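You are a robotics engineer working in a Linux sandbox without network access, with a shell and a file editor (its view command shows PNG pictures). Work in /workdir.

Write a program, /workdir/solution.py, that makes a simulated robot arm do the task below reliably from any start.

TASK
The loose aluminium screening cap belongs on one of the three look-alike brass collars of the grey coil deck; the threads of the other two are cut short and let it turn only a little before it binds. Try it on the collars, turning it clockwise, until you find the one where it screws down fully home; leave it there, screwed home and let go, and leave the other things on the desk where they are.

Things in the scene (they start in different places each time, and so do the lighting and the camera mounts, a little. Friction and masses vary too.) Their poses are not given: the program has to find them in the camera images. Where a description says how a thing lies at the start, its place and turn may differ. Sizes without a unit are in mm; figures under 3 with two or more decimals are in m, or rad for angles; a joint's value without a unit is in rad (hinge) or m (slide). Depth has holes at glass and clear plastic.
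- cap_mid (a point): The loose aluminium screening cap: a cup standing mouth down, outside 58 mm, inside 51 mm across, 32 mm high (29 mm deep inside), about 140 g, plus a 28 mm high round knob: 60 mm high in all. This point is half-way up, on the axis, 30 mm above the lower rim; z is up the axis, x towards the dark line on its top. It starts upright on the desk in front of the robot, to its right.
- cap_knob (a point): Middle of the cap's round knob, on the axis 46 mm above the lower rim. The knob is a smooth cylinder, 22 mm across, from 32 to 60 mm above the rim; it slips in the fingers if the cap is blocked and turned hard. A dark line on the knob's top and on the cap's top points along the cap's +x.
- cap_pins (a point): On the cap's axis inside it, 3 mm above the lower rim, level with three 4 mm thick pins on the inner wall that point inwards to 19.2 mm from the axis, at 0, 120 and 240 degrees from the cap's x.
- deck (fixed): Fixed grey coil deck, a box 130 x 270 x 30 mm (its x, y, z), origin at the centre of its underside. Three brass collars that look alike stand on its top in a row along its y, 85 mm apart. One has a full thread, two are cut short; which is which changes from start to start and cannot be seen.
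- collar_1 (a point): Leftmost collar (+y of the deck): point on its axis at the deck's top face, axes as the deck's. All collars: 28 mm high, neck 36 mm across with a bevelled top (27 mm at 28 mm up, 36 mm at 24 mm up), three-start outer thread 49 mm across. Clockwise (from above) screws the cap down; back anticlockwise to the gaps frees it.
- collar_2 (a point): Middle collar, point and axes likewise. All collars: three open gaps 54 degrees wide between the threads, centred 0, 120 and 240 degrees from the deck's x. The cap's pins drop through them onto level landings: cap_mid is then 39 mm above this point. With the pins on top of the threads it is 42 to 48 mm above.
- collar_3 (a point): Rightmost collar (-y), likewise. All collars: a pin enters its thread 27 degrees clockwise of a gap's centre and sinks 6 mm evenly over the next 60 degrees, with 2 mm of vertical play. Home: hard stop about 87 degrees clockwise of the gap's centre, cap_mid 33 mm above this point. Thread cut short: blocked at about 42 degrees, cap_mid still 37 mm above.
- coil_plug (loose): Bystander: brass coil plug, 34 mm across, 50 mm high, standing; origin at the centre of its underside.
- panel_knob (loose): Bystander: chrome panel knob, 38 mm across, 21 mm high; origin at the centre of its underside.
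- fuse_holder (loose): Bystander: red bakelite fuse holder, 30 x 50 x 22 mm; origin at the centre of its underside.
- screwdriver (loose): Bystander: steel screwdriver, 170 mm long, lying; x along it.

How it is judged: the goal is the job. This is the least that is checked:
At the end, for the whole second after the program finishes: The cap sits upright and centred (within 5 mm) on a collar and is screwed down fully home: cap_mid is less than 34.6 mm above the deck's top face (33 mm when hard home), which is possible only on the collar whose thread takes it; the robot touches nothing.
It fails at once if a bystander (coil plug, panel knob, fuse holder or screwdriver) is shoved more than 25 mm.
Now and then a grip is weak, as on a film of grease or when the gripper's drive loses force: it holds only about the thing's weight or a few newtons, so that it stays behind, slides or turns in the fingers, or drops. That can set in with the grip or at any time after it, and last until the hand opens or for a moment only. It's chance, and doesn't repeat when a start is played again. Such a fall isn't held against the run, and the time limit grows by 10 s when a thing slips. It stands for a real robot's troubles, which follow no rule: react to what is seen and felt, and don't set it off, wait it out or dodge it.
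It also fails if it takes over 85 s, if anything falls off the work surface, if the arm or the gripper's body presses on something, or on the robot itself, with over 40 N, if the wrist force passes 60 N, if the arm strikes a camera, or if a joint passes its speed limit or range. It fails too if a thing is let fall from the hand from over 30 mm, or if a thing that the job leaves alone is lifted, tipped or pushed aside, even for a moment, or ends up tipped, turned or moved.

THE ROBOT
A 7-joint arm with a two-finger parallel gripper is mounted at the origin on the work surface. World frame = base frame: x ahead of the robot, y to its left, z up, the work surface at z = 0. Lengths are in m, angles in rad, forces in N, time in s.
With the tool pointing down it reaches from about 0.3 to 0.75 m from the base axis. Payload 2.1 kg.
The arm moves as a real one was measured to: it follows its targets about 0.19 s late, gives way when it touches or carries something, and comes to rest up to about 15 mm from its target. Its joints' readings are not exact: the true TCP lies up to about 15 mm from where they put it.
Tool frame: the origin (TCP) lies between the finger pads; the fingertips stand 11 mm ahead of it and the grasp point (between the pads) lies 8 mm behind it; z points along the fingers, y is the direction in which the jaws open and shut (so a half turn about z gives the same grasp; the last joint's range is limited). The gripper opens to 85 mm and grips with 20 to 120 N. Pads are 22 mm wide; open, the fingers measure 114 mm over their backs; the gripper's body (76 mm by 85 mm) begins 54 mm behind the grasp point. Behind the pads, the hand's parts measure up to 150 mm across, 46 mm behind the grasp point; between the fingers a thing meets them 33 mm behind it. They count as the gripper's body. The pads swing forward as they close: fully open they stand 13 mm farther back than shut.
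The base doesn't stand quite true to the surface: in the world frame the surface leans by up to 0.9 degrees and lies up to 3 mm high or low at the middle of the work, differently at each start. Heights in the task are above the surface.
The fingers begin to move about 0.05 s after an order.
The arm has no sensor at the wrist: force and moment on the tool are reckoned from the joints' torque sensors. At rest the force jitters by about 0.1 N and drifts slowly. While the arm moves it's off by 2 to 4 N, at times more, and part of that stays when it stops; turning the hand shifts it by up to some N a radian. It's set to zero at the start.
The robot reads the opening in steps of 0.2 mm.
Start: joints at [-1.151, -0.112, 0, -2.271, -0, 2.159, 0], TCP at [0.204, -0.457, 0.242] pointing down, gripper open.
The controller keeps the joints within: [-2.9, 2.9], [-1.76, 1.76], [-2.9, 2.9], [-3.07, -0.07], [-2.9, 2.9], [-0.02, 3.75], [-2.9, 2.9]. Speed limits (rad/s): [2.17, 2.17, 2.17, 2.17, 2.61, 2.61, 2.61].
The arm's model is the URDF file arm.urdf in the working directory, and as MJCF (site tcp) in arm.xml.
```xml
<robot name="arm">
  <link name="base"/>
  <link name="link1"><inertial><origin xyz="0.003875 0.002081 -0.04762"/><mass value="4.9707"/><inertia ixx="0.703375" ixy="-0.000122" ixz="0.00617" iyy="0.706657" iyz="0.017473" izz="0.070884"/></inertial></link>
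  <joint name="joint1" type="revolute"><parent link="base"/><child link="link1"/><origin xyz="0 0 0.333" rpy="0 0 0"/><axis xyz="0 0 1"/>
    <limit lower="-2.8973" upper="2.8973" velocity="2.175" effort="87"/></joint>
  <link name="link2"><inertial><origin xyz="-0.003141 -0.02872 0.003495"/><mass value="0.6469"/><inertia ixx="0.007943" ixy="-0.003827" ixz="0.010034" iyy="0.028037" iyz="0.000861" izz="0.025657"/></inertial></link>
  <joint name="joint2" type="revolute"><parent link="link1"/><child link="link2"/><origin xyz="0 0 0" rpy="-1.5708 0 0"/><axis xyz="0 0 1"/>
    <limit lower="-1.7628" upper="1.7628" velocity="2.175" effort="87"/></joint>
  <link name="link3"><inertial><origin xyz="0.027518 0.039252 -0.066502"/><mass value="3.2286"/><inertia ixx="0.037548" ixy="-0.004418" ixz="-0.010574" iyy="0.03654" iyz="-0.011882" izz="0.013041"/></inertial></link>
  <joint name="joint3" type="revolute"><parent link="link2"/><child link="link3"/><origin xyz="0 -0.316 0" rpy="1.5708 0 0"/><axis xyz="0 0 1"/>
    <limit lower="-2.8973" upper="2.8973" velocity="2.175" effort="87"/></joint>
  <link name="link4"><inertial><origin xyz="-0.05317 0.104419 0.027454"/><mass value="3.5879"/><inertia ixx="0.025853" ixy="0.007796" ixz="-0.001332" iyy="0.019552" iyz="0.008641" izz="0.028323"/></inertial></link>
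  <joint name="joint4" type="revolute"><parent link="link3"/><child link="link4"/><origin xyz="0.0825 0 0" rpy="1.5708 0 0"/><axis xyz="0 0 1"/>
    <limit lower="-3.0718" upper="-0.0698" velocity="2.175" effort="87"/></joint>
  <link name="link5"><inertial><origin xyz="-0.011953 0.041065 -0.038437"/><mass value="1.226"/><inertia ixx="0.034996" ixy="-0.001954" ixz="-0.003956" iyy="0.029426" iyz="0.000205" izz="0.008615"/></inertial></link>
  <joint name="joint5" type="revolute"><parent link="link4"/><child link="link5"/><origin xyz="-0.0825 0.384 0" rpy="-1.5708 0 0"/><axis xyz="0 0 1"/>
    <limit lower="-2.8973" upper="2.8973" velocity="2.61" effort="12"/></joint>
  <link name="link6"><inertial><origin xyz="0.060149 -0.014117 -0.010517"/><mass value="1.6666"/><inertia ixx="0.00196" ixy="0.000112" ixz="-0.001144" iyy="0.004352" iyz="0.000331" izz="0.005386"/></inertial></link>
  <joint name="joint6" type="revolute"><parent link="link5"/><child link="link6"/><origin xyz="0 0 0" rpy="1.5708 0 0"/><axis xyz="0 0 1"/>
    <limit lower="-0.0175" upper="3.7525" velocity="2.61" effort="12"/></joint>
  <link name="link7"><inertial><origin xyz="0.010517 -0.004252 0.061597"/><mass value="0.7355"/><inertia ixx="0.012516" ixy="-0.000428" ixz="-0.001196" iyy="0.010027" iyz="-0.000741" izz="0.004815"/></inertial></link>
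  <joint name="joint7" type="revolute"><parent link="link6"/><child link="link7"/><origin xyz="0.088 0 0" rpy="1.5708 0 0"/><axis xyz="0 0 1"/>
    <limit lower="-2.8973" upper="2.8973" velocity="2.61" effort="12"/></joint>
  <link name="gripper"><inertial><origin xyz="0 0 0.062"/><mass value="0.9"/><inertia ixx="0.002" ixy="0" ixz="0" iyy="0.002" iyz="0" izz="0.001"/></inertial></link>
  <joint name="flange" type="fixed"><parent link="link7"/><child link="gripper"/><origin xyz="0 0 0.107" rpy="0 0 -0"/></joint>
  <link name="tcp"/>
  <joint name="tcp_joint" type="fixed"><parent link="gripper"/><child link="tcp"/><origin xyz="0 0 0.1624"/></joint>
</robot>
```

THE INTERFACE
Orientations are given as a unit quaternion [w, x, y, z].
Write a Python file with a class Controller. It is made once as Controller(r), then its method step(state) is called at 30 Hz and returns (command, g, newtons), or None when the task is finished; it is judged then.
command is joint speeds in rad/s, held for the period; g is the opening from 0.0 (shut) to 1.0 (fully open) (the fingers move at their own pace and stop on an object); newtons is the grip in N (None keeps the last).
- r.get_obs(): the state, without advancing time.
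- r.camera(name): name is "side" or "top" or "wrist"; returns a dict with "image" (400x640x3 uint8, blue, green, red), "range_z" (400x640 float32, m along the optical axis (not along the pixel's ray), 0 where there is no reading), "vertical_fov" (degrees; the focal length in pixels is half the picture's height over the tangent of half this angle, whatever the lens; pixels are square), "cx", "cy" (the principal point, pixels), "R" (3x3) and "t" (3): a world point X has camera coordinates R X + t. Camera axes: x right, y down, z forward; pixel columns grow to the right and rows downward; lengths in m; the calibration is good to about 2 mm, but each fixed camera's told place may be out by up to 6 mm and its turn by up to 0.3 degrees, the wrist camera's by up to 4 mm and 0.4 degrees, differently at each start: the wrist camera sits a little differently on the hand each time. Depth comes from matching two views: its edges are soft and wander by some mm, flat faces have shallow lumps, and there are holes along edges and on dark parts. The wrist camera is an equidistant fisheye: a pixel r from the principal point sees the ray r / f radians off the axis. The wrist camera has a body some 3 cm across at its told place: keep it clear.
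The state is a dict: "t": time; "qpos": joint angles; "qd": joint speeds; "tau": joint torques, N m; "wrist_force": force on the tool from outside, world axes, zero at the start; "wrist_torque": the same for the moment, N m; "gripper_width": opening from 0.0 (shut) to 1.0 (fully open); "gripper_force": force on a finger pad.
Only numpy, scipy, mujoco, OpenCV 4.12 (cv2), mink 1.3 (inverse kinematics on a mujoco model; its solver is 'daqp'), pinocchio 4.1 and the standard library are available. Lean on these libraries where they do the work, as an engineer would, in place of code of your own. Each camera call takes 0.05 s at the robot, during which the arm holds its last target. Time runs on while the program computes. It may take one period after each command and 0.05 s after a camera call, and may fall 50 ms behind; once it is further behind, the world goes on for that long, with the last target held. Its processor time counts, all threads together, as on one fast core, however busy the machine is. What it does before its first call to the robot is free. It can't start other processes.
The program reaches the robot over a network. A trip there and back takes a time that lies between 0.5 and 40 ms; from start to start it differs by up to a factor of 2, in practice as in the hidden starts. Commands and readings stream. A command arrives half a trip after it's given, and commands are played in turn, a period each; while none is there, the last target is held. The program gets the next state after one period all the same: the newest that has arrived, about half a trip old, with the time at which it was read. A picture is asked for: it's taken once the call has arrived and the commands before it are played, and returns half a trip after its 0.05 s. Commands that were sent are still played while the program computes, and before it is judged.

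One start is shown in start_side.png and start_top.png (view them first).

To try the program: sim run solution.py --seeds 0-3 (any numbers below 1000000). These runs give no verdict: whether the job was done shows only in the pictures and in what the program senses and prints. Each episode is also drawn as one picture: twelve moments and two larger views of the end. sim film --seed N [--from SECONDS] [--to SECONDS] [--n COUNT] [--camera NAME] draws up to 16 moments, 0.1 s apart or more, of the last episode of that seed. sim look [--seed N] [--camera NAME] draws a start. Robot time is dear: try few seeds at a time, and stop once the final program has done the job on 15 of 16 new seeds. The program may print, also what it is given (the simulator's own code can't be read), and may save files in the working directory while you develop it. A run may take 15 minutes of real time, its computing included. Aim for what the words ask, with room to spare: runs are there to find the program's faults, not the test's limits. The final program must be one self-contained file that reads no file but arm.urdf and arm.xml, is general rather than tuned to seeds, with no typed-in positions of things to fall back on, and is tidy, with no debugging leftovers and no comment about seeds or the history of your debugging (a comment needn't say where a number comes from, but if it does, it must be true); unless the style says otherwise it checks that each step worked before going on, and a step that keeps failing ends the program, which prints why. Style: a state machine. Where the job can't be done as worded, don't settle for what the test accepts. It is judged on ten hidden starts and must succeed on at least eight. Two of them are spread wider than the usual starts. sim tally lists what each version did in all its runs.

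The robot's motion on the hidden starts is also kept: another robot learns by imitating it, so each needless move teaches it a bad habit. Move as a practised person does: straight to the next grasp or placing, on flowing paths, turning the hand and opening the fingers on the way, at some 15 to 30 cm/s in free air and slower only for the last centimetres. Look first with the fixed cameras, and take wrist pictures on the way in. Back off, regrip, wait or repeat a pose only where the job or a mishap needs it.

View /workdir/start_side.png

View /workdir/start_top.png

```bash
cd /workdir; ls -la; cat arm.xml; sim --help; sim run --help; nproc; python -V
```

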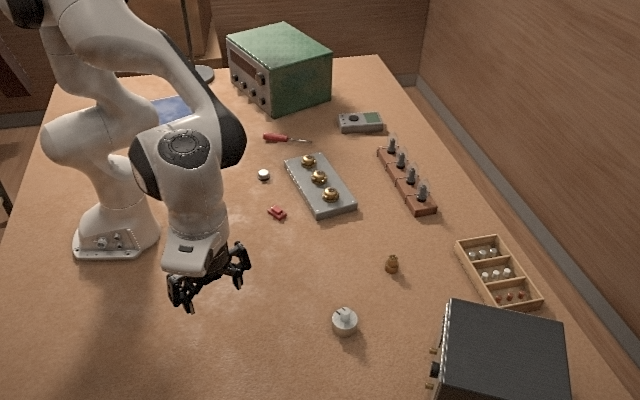

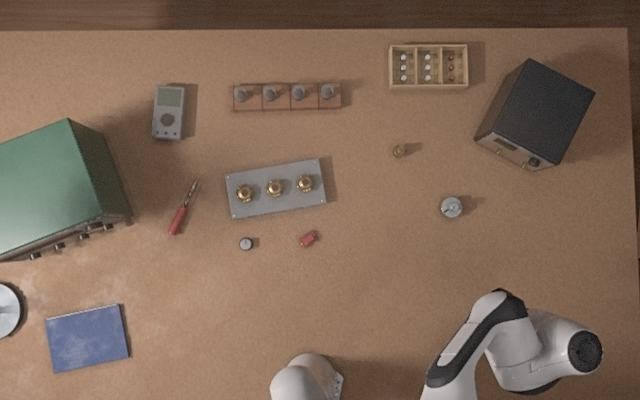

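```text
total 720
drwxr-xr-x  3 agent agent   4096 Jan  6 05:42 .
drwxr-xr-x 23 root  root    4096 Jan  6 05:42 ..
-rw-r--r--  1 agent agent   3563 Jan  1  1970 arm.urdf
-rw-r--r--  1 agent agent   2533 Jan  1  1970 arm.xml
drwxr-xr-x  2 agent agent   4096 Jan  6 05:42 pics
-rw-r--r--  1 agent agent 375106 Jan  1  1970 start_side.png
-rw-r--r--  1 agent agent 336371 Jan  1  1970 start_top.png
<mujoco model="arm">
  <compiler angle="radian" eulerseq="XYZ"/>
  <worldbody>
    <body name="link1" pos="0 0 0.333" euler="0 0 0">
      <joint name="joint1" axis="0 0 1" range="-2.8973 2.8973" armature="0.186"/>
      <inertial pos="0.003875 0.002081 -0.04762" mass="4.9707" fullinertia="0.703375 0.706657 0.070884 -0.000122 0.00617 0.017473"/>
      <body name="link2" pos="0 0 0" euler="-1.5708 0 0">
        <joint name="joint2" axis="0 0 1" range="-1.7628 1.7628" armature="0.12"/>
        <inertial pos="-0.003141 -0.02872 0.003495" mass="0.6469" fullinertia="0.007943 0.028037 0.025657 -0.003827 0.010034 0.000861"/>
        <body name="link3" pos="0 -0.316 0" euler="1.5708 0 0">
          <joint name="joint3" axis="0 0 1" range="-2.8973 2.8973" armature="0.113"/>
          <inertial pos="0.027518 0.039252 -0.066502" mass="3.2286" fullinertia="0.037548 0.03654 0.013041 -0.004418 -0.010574 -0.011882"/>
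          <body name="link4" pos="0.0825 0 0" euler="1.5708 0 0">
            <joint name="joint4" axis="0 0 1" range="-3.0718 -0.0698" armature="0.0824"/>
            <inertial pos="-0.05317 0.104419 0.027454" mass="3.5879" fullinertia="0.025853 0.019552 0.028323 0.007796 -0.001332 0.008641"/>
            <body name="link5" pos="-0.0825 0.384 0" euler="-1.5708 0 0">
              <joint name="joint5" axis="0 0 1" range="-2.8973 2.8973" armature="0.0737"/>
              <inertial pos="-0.011953 0.041065 -0.038437" mass="1.226" fullinertia="0.034996 0.029426 0.008615 -0.001954 -0.003956 0.000205"/>
              <body name="link6" pos="0 0 0" euler="1.5708 0 0">
                <joint name="joint6" axis="0 0 1" range="-0.0175 3.7525" armature="0.0347"/>
                <inertial pos="0.060149 -0.014117 -0.010517" mass="1.6666" fullinertia="0.00196 0.004352 0.005386 0.000112 -0.001144 0.000331"/>
                <body name="link7" pos="0.088 0 0" euler="1.5708 0 0">
                  <joint name="joint7" axis="0 0 1" range="-2.8973 2.8973" armature="0.0344"/>
                  <inertial pos="0.010517 -0.004252 0.061597" mass="0.7355" fullinertia="0.012516 0.010027 0.004815 -0.000428 -0.001196 -0.000741"/>
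                  <body name="gripper" pos="0 0 0.107" euler="0 0 -0">
                    <inertial pos="0 0 0.062" mass="0.9" diaginertia="0.002 0.002 0.001"/>
                    <site name="tcp" pos="0 0 0.1624"/>
                  </body>
                </body>
              </body>
            </body>
          </body>
        </body>
      </body>
    </body>
  </worldbody>
</mujoco>usage: sim [-h] {run,look,film,tally} ...

positional arguments:
  {run,look,film,tally}

options:
  -h, --help            show this help message and exit
usage: sim run [-h] [--seeds SEEDS] [--film] program

positional arguments:
  program

options:
  -h, --help     show this help message and exit
  --seeds SEEDS
  --film
4
Python 3.13.15
```

```bash
cd /workdir; mkdir -p data; cat > probe.py <<'E'
import numpy as np, pickle, glob
class Controller:
    def __init__(s,r):
        s.r=r
    def step(s,st):
        d={n:s.r.camera(n) for n in ('top','side','wrist')}
        d['st']=st; d['st2']=s.r.get_obs()
        k=int(abs(d['top']['t'][0])*1e7)%100000
        pickle.dump(d,open(f'data/p_{k}.pkl','wb'))
        print(k,d['st2'])
        for n in ('top','side','wrist'):
            c=d[n]; print(n,c['vertical_fov'],c['cx'],c['cy'],np.round(-np.array(c['R']).T@c['t'],4),np.round(c['R'],3))
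        return None
E
sim run probe.py --seeds 0-5; ls data pics; sim look --help; sim film --help
```

```text
seed 0: ran (1.46 s)
  peaks (forces smoothed over 0.04 s; joint_speed as a share of its limit): {'wrist_N': 0.07, 'joint_speed': 0.0}
  printed:
    68057 {'t': 0.1583, 'qpos': array([-1.15100012e+00, -1.09799074e-01,  7.91199136e-07, -2.27050545e+00,
           -1.28921559e-06,  2.15912761e+00,  1.43693780e-06]), 'qd': array([ 1.84813084e-04,  1.71310864e-04, -1.06394827e-03,  9.52978913e-04,
           -8.67393030e-05,  9.80848193e-05,  7.94116046e-05]), 'tau': array([ -0.04602455, -26.30890622,  -0.16526324,  22.53179463,
             0.59091555,   2.4576635 ,   0.0343203 ]), 'wrist_force': array([-0.03421455, -0.11425301, -0.08015827]), 'wrist_torque': array([-0.02286871,  0.00768729, -0.00870958]), 'gripper_force': 0.0, 'gripper_width': 0.9989929742388759}
    top 44.58778820055463 316.8434400224543 202.97928696659818 [ 0.4105 -0.0348  1.4124] [[ 0.011 -1.    -0.009]
     [-0.997 -0.01  -0.07 ]
     [ 0.07   0.01  -0.998]]
    side 43.640400111501506 315.7610395188584 194.63212493811008 [ 0.2246 -1.0702  0.9645] [[ 0.963 -0.271 -0.015]
     [-0.184 -0.614 -0.767]
     [ 0.199  0.741 -0.641]]
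    wrist 65.70646984690485 310.36750656249643 199.2797730809313 [ 0.1593 -0.396   0.3727] [[ 0.913  0.409  0.   ]
     [ 0.392 -0.875  0.286]
     [ 0.117 -0.261 -0.958]]
seed 1: ran (1.45 s)
  peaks (forces smoothed over 0.04 s; joint_speed as a share of its limit): {'wrist_N': 0.08, 'joint_speed': 0.0}
  printed:
    72955 {'t': 0.15, 'qpos': array([-1.15100028e+00, -1.09803616e-01,  5.60253133e-08, -2.27050510e+00,
           -4.60556315e-07,  2.15912848e+00, -2.74929313e-06]), 'qd': array([-0.00012843,  0.00028418,  0.00059066, -0.0010692 , -0.00143904,
           -0.00033779, -0.00063199]), 'tau': array([ 3.75744104e-01, -2.64108255e+01,  3.00985516e-01,  2.25443492e+01,
            5.79757779e-01,  2.47523018e+00,  2.60666717e-02]), 'wrist_force': array([-0.09617963,  0.04070051,  0.03037432]), 'wrist_torque': array([ 0.00408645,  0.00395985, -0.01605556]), 'gripper_force': 0.0, 'gripper_width': 0.9989929742388759}
    top 44.58778820055463 316.8434400224543 202.97928696659818 [ 4.2670e-01 -1.2000e-03  1.3927e+00] [[ 0.015 -1.     0.021]
     [-0.998 -0.016 -0.06 ]
     [ 0.06  -0.021 -0.998]]
    side 43.640400111501506 315.7610395188584 194.63212493811008 [ 0.2529 -1.0639  0.9702] [[ 0.971 -0.238 -0.018]
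     [-0.167 -0.622 -0.765]
     [ 0.171  0.746 -0.644]]
    wrist 65.70646984690485 310.36750656249643 199.2797730809313 [ 0.1593 -0.396   0.3727] [[ 0.913  0.409  0.   ]
     [ 0.392 -0.875  0.286]
     [ 0.117 -0.261 -0.958]]
seed 2: ran (1.46 s)
  peaks (forces smoothed over 0.04 s; joint_speed as a share of its limit): {'wrist_N': 0.08, 'joint_speed': 0.0}
  printed:
    45810 {'t': 0.1583, 'qpos': array([-1.15100073e+00, -1.09797285e-01,  1.11111539e-06, -2.27050467e+00,
            4.10140147e-07,  2.15912758e+00,  2.44233877e-07]), 'qd': array([-0.00046743, -0.00043048, -0.00056337, -0.00186051, -0.00023947,
            0.00109453,  0.00056553]), 'tau': array([ -0.16475331, -26.4044597 ,  -0.27842583,  22.59988249,
             0.58262816,   2.48129659,   0.05135523]), 'wrist_force': array([-0.06154019, -0.09590638, -0.07000756]), 'wrist_torque': array([ 0.02259618, -0.01004066,  0.02312152]), 'gripper_force': 0.0, 'gripper_width': 0.9989929742388759}
    top 44.58778820055463 316.8434400224543 202.97928696659818 [ 0.4036 -0.0455  1.3919] [[ 0.002 -0.999 -0.037]
     [-0.998  0.    -0.069]
     [ 0.069  0.037 -0.997]]
    side 43.640400111501506 315.7610395188584 194.63212493811008 [ 0.2233 -1.0639  0.9622] [[ 0.97  -0.243  0.021]
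     [-0.136 -0.611 -0.779]
     [ 0.202  0.753 -0.626]]
    wrist 65.70646984690485 310.36750656249643 199.2797730809313 [ 0.1593 -0.396   0.3727] [[ 0.913  0.409  0.   ]
     [ 0.392 -0.875  0.286]
     [ 0.117 -0.261 -0.958]]
seed 3: ran (1.46 s)
  peaks (forces smoothed over 0.04 s; joint_speed as a share of its limit): {'wrist_N': 0.05, 'joint_speed': 0.0}
  printed:
    53755 {'t': 0.1583, 'qpos': array([-1.15100251e+00, -1.09823340e-01,  4.55013328e-06, -2.27051093e+00,
           -1.36718278e-06,  2.15913032e+00,  5.25928067e-07]), 'qd': array([ 0.00017996,  0.00114663,  0.00128693,  0.00153272, -0.00026139,
           -0.0003522 , -0.00027827]), 'tau': array([ -0.24183123, -26.53157117,  -0.38093665,  22.47307858,
             0.59391193,   2.45995193,   0.02733501]), 'wrist_force': array([-0.34010241,  0.09355191,  0.10603612]), 'wrist_torque': array([-0.00288772,  0.01121548, -0.00966838]), 'gripper_force': 0.0, 'gripper_width': 0.9989929742388759}
    top 44.58778820055463 316.8434400224543 202.97928696659818 [ 0.415  -0.0407  1.4222] [[ 0.015 -1.    -0.008]
     [-0.999 -0.015 -0.051]
     [ 0.051  0.009 -0.999]]
    side 43.640400111501506 315.7610395188584 194.63212493811008 [ 0.2275 -1.0558  0.9524] [[ 0.974 -0.227  0.025]
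     [-0.127 -0.627 -0.768]
     [ 0.19   0.745 -0.64 ]]
    wrist 65.70646984690485 310.36750656249643 199.2797730809313 [ 0.1593 -0.396   0.3727] [[ 0.913  0.409  0.   ]
     [ 0.392 -0.875  0.286]
     [ 0.117 -0.261 -0.958]]
seed 4: ran (1.45 s)
  peaks (forces smoothed over 0.04 s; joint_speed as a share of its limit): {'wrist_N': 0.04, 'joint_speed': 0.0}
  printed:
    65370 {'t': 0.15, 'qpos': array([-1.15099949e+00, -1.09808181e-01, -3.17499946e-07, -2.27050379e+00,
            3.08626757e-06,  2.15912898e+00, -1.52359981e-06]), 'qd': array([ 0.00070269,  0.00034447, -0.00071439, -0.00012655, -0.00047706,
           -0.00043288, -0.00119098]), 'tau': array([  0.17531774, -26.48788196,   0.09976859,  22.47473074,
             0.55516087,   2.431186  ,   0.03130319]), 'wrist_force': array([ 0.22164044, -0.04409352,  0.02375667]), 'wrist_torque': array([-0.0089813 , -0.02071976, -0.00096325]), 'gripper_force': 0.0, 'gripper_width': 0.9989929742388759}
    top 44.58778820055463 316.8434400224543 202.97928696659818 [ 0.4386 -0.0278  1.4192] [[-0.027 -1.     0.001]
     [-0.998  0.027 -0.06 ]
     [ 0.06  -0.002 -0.998]]
    side 43.640400111501506 315.7610395188584 194.63212493811008 [ 0.2259 -1.0507  0.9726] [[ 0.956 -0.293 -0.023]
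     [-0.208 -0.619 -0.757]
     [ 0.207  0.729 -0.653]]
    wrist 65.70646984690485 310.36750656249643 199.2797730809313 [ 0.1593 -0.396   0.3727] [[ 0.913  0.409  0.   ]
     [ 0.392 -0.875  0.286]
     [ 0.117 -0.261 -0.958]]
seed 5: ran (1.46 s)
  peaks (forces smoothed over 0.04 s; joint_speed as a share of its limit): {'wrist_N': 0.1, 'joint_speed': 0.0}
  printed:
    76361 {'t': 0.1583, 'qpos': array([-1.15100172e+00, -1.09790886e-01, -5.49185120e-08, -2.27050394e+00,
            4.90884260e-07,  2.15913017e+00,  1.37772316e-06]), 'qd': array([-2.72702813e-06,  8.13681080e-04, -1.93493027e-04,  1.65859117e-04,
           -3.77535708e-05,  4.97994670e-04, -2.29232726e-04]), 'tau': array([ -0.08359372, -26.20524999,  -0.20801618,  22.55046772,
             0.60408514,   2.43647919,   0.02857613]), 'wrist_force': array([-0.10062361, -0.02870495, -0.09366292]), 'wrist_torque': array([-0.03873164,  0.01960156, -0.00999787]), 'gripper_force': 0.0, 'gripper_width': 0.9989929742388759}
    top 44.58778820055463 316.8434400224543 202.97928696659818 [ 0.4137 -0.0416  1.4221] [[-0.007 -1.    -0.008]
     [-0.998  0.007 -0.062]
     [ 0.062  0.007 -0.998]]
    side 43.640400111501506 315.7610395188584 194.63212493811008 [ 0.2311 -1.0777  0.9702] [[ 0.97  -0.243 -0.015]
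     [-0.165 -0.609 -0.776]
     [ 0.18   0.755 -0.631]]
    wrist 65.70646984690485 310.36750656249643 199.2797730809313 [ 0.1593 -0.396   0.3727] [[ 0.913  0.409  0.   ]
     [ 0.392 -0.875  0.286]
     [ 0.117 -0.261 -0.958]]
6 run
data:
p_45810.pkl
p_53755.pkl
p_65370.pkl
p_68057.pkl
p_72955.pkl
p_76361.pkl

pics:
usage: sim look [-h] [--seed SEED] [--camera CAMERA]

options:
  -h, --help       show this help message and exit
  --seed SEED
  --camera CAMERA
usage: sim film [-h] [--seed SEED] [--from START] [--to STOP] [--n N]
                [--camera CAMERA]

options:
  -h, --help       show this help message and exit
  --seed SEED
  --from START
  --to STOP
  --n N
  --camera CAMERA
```

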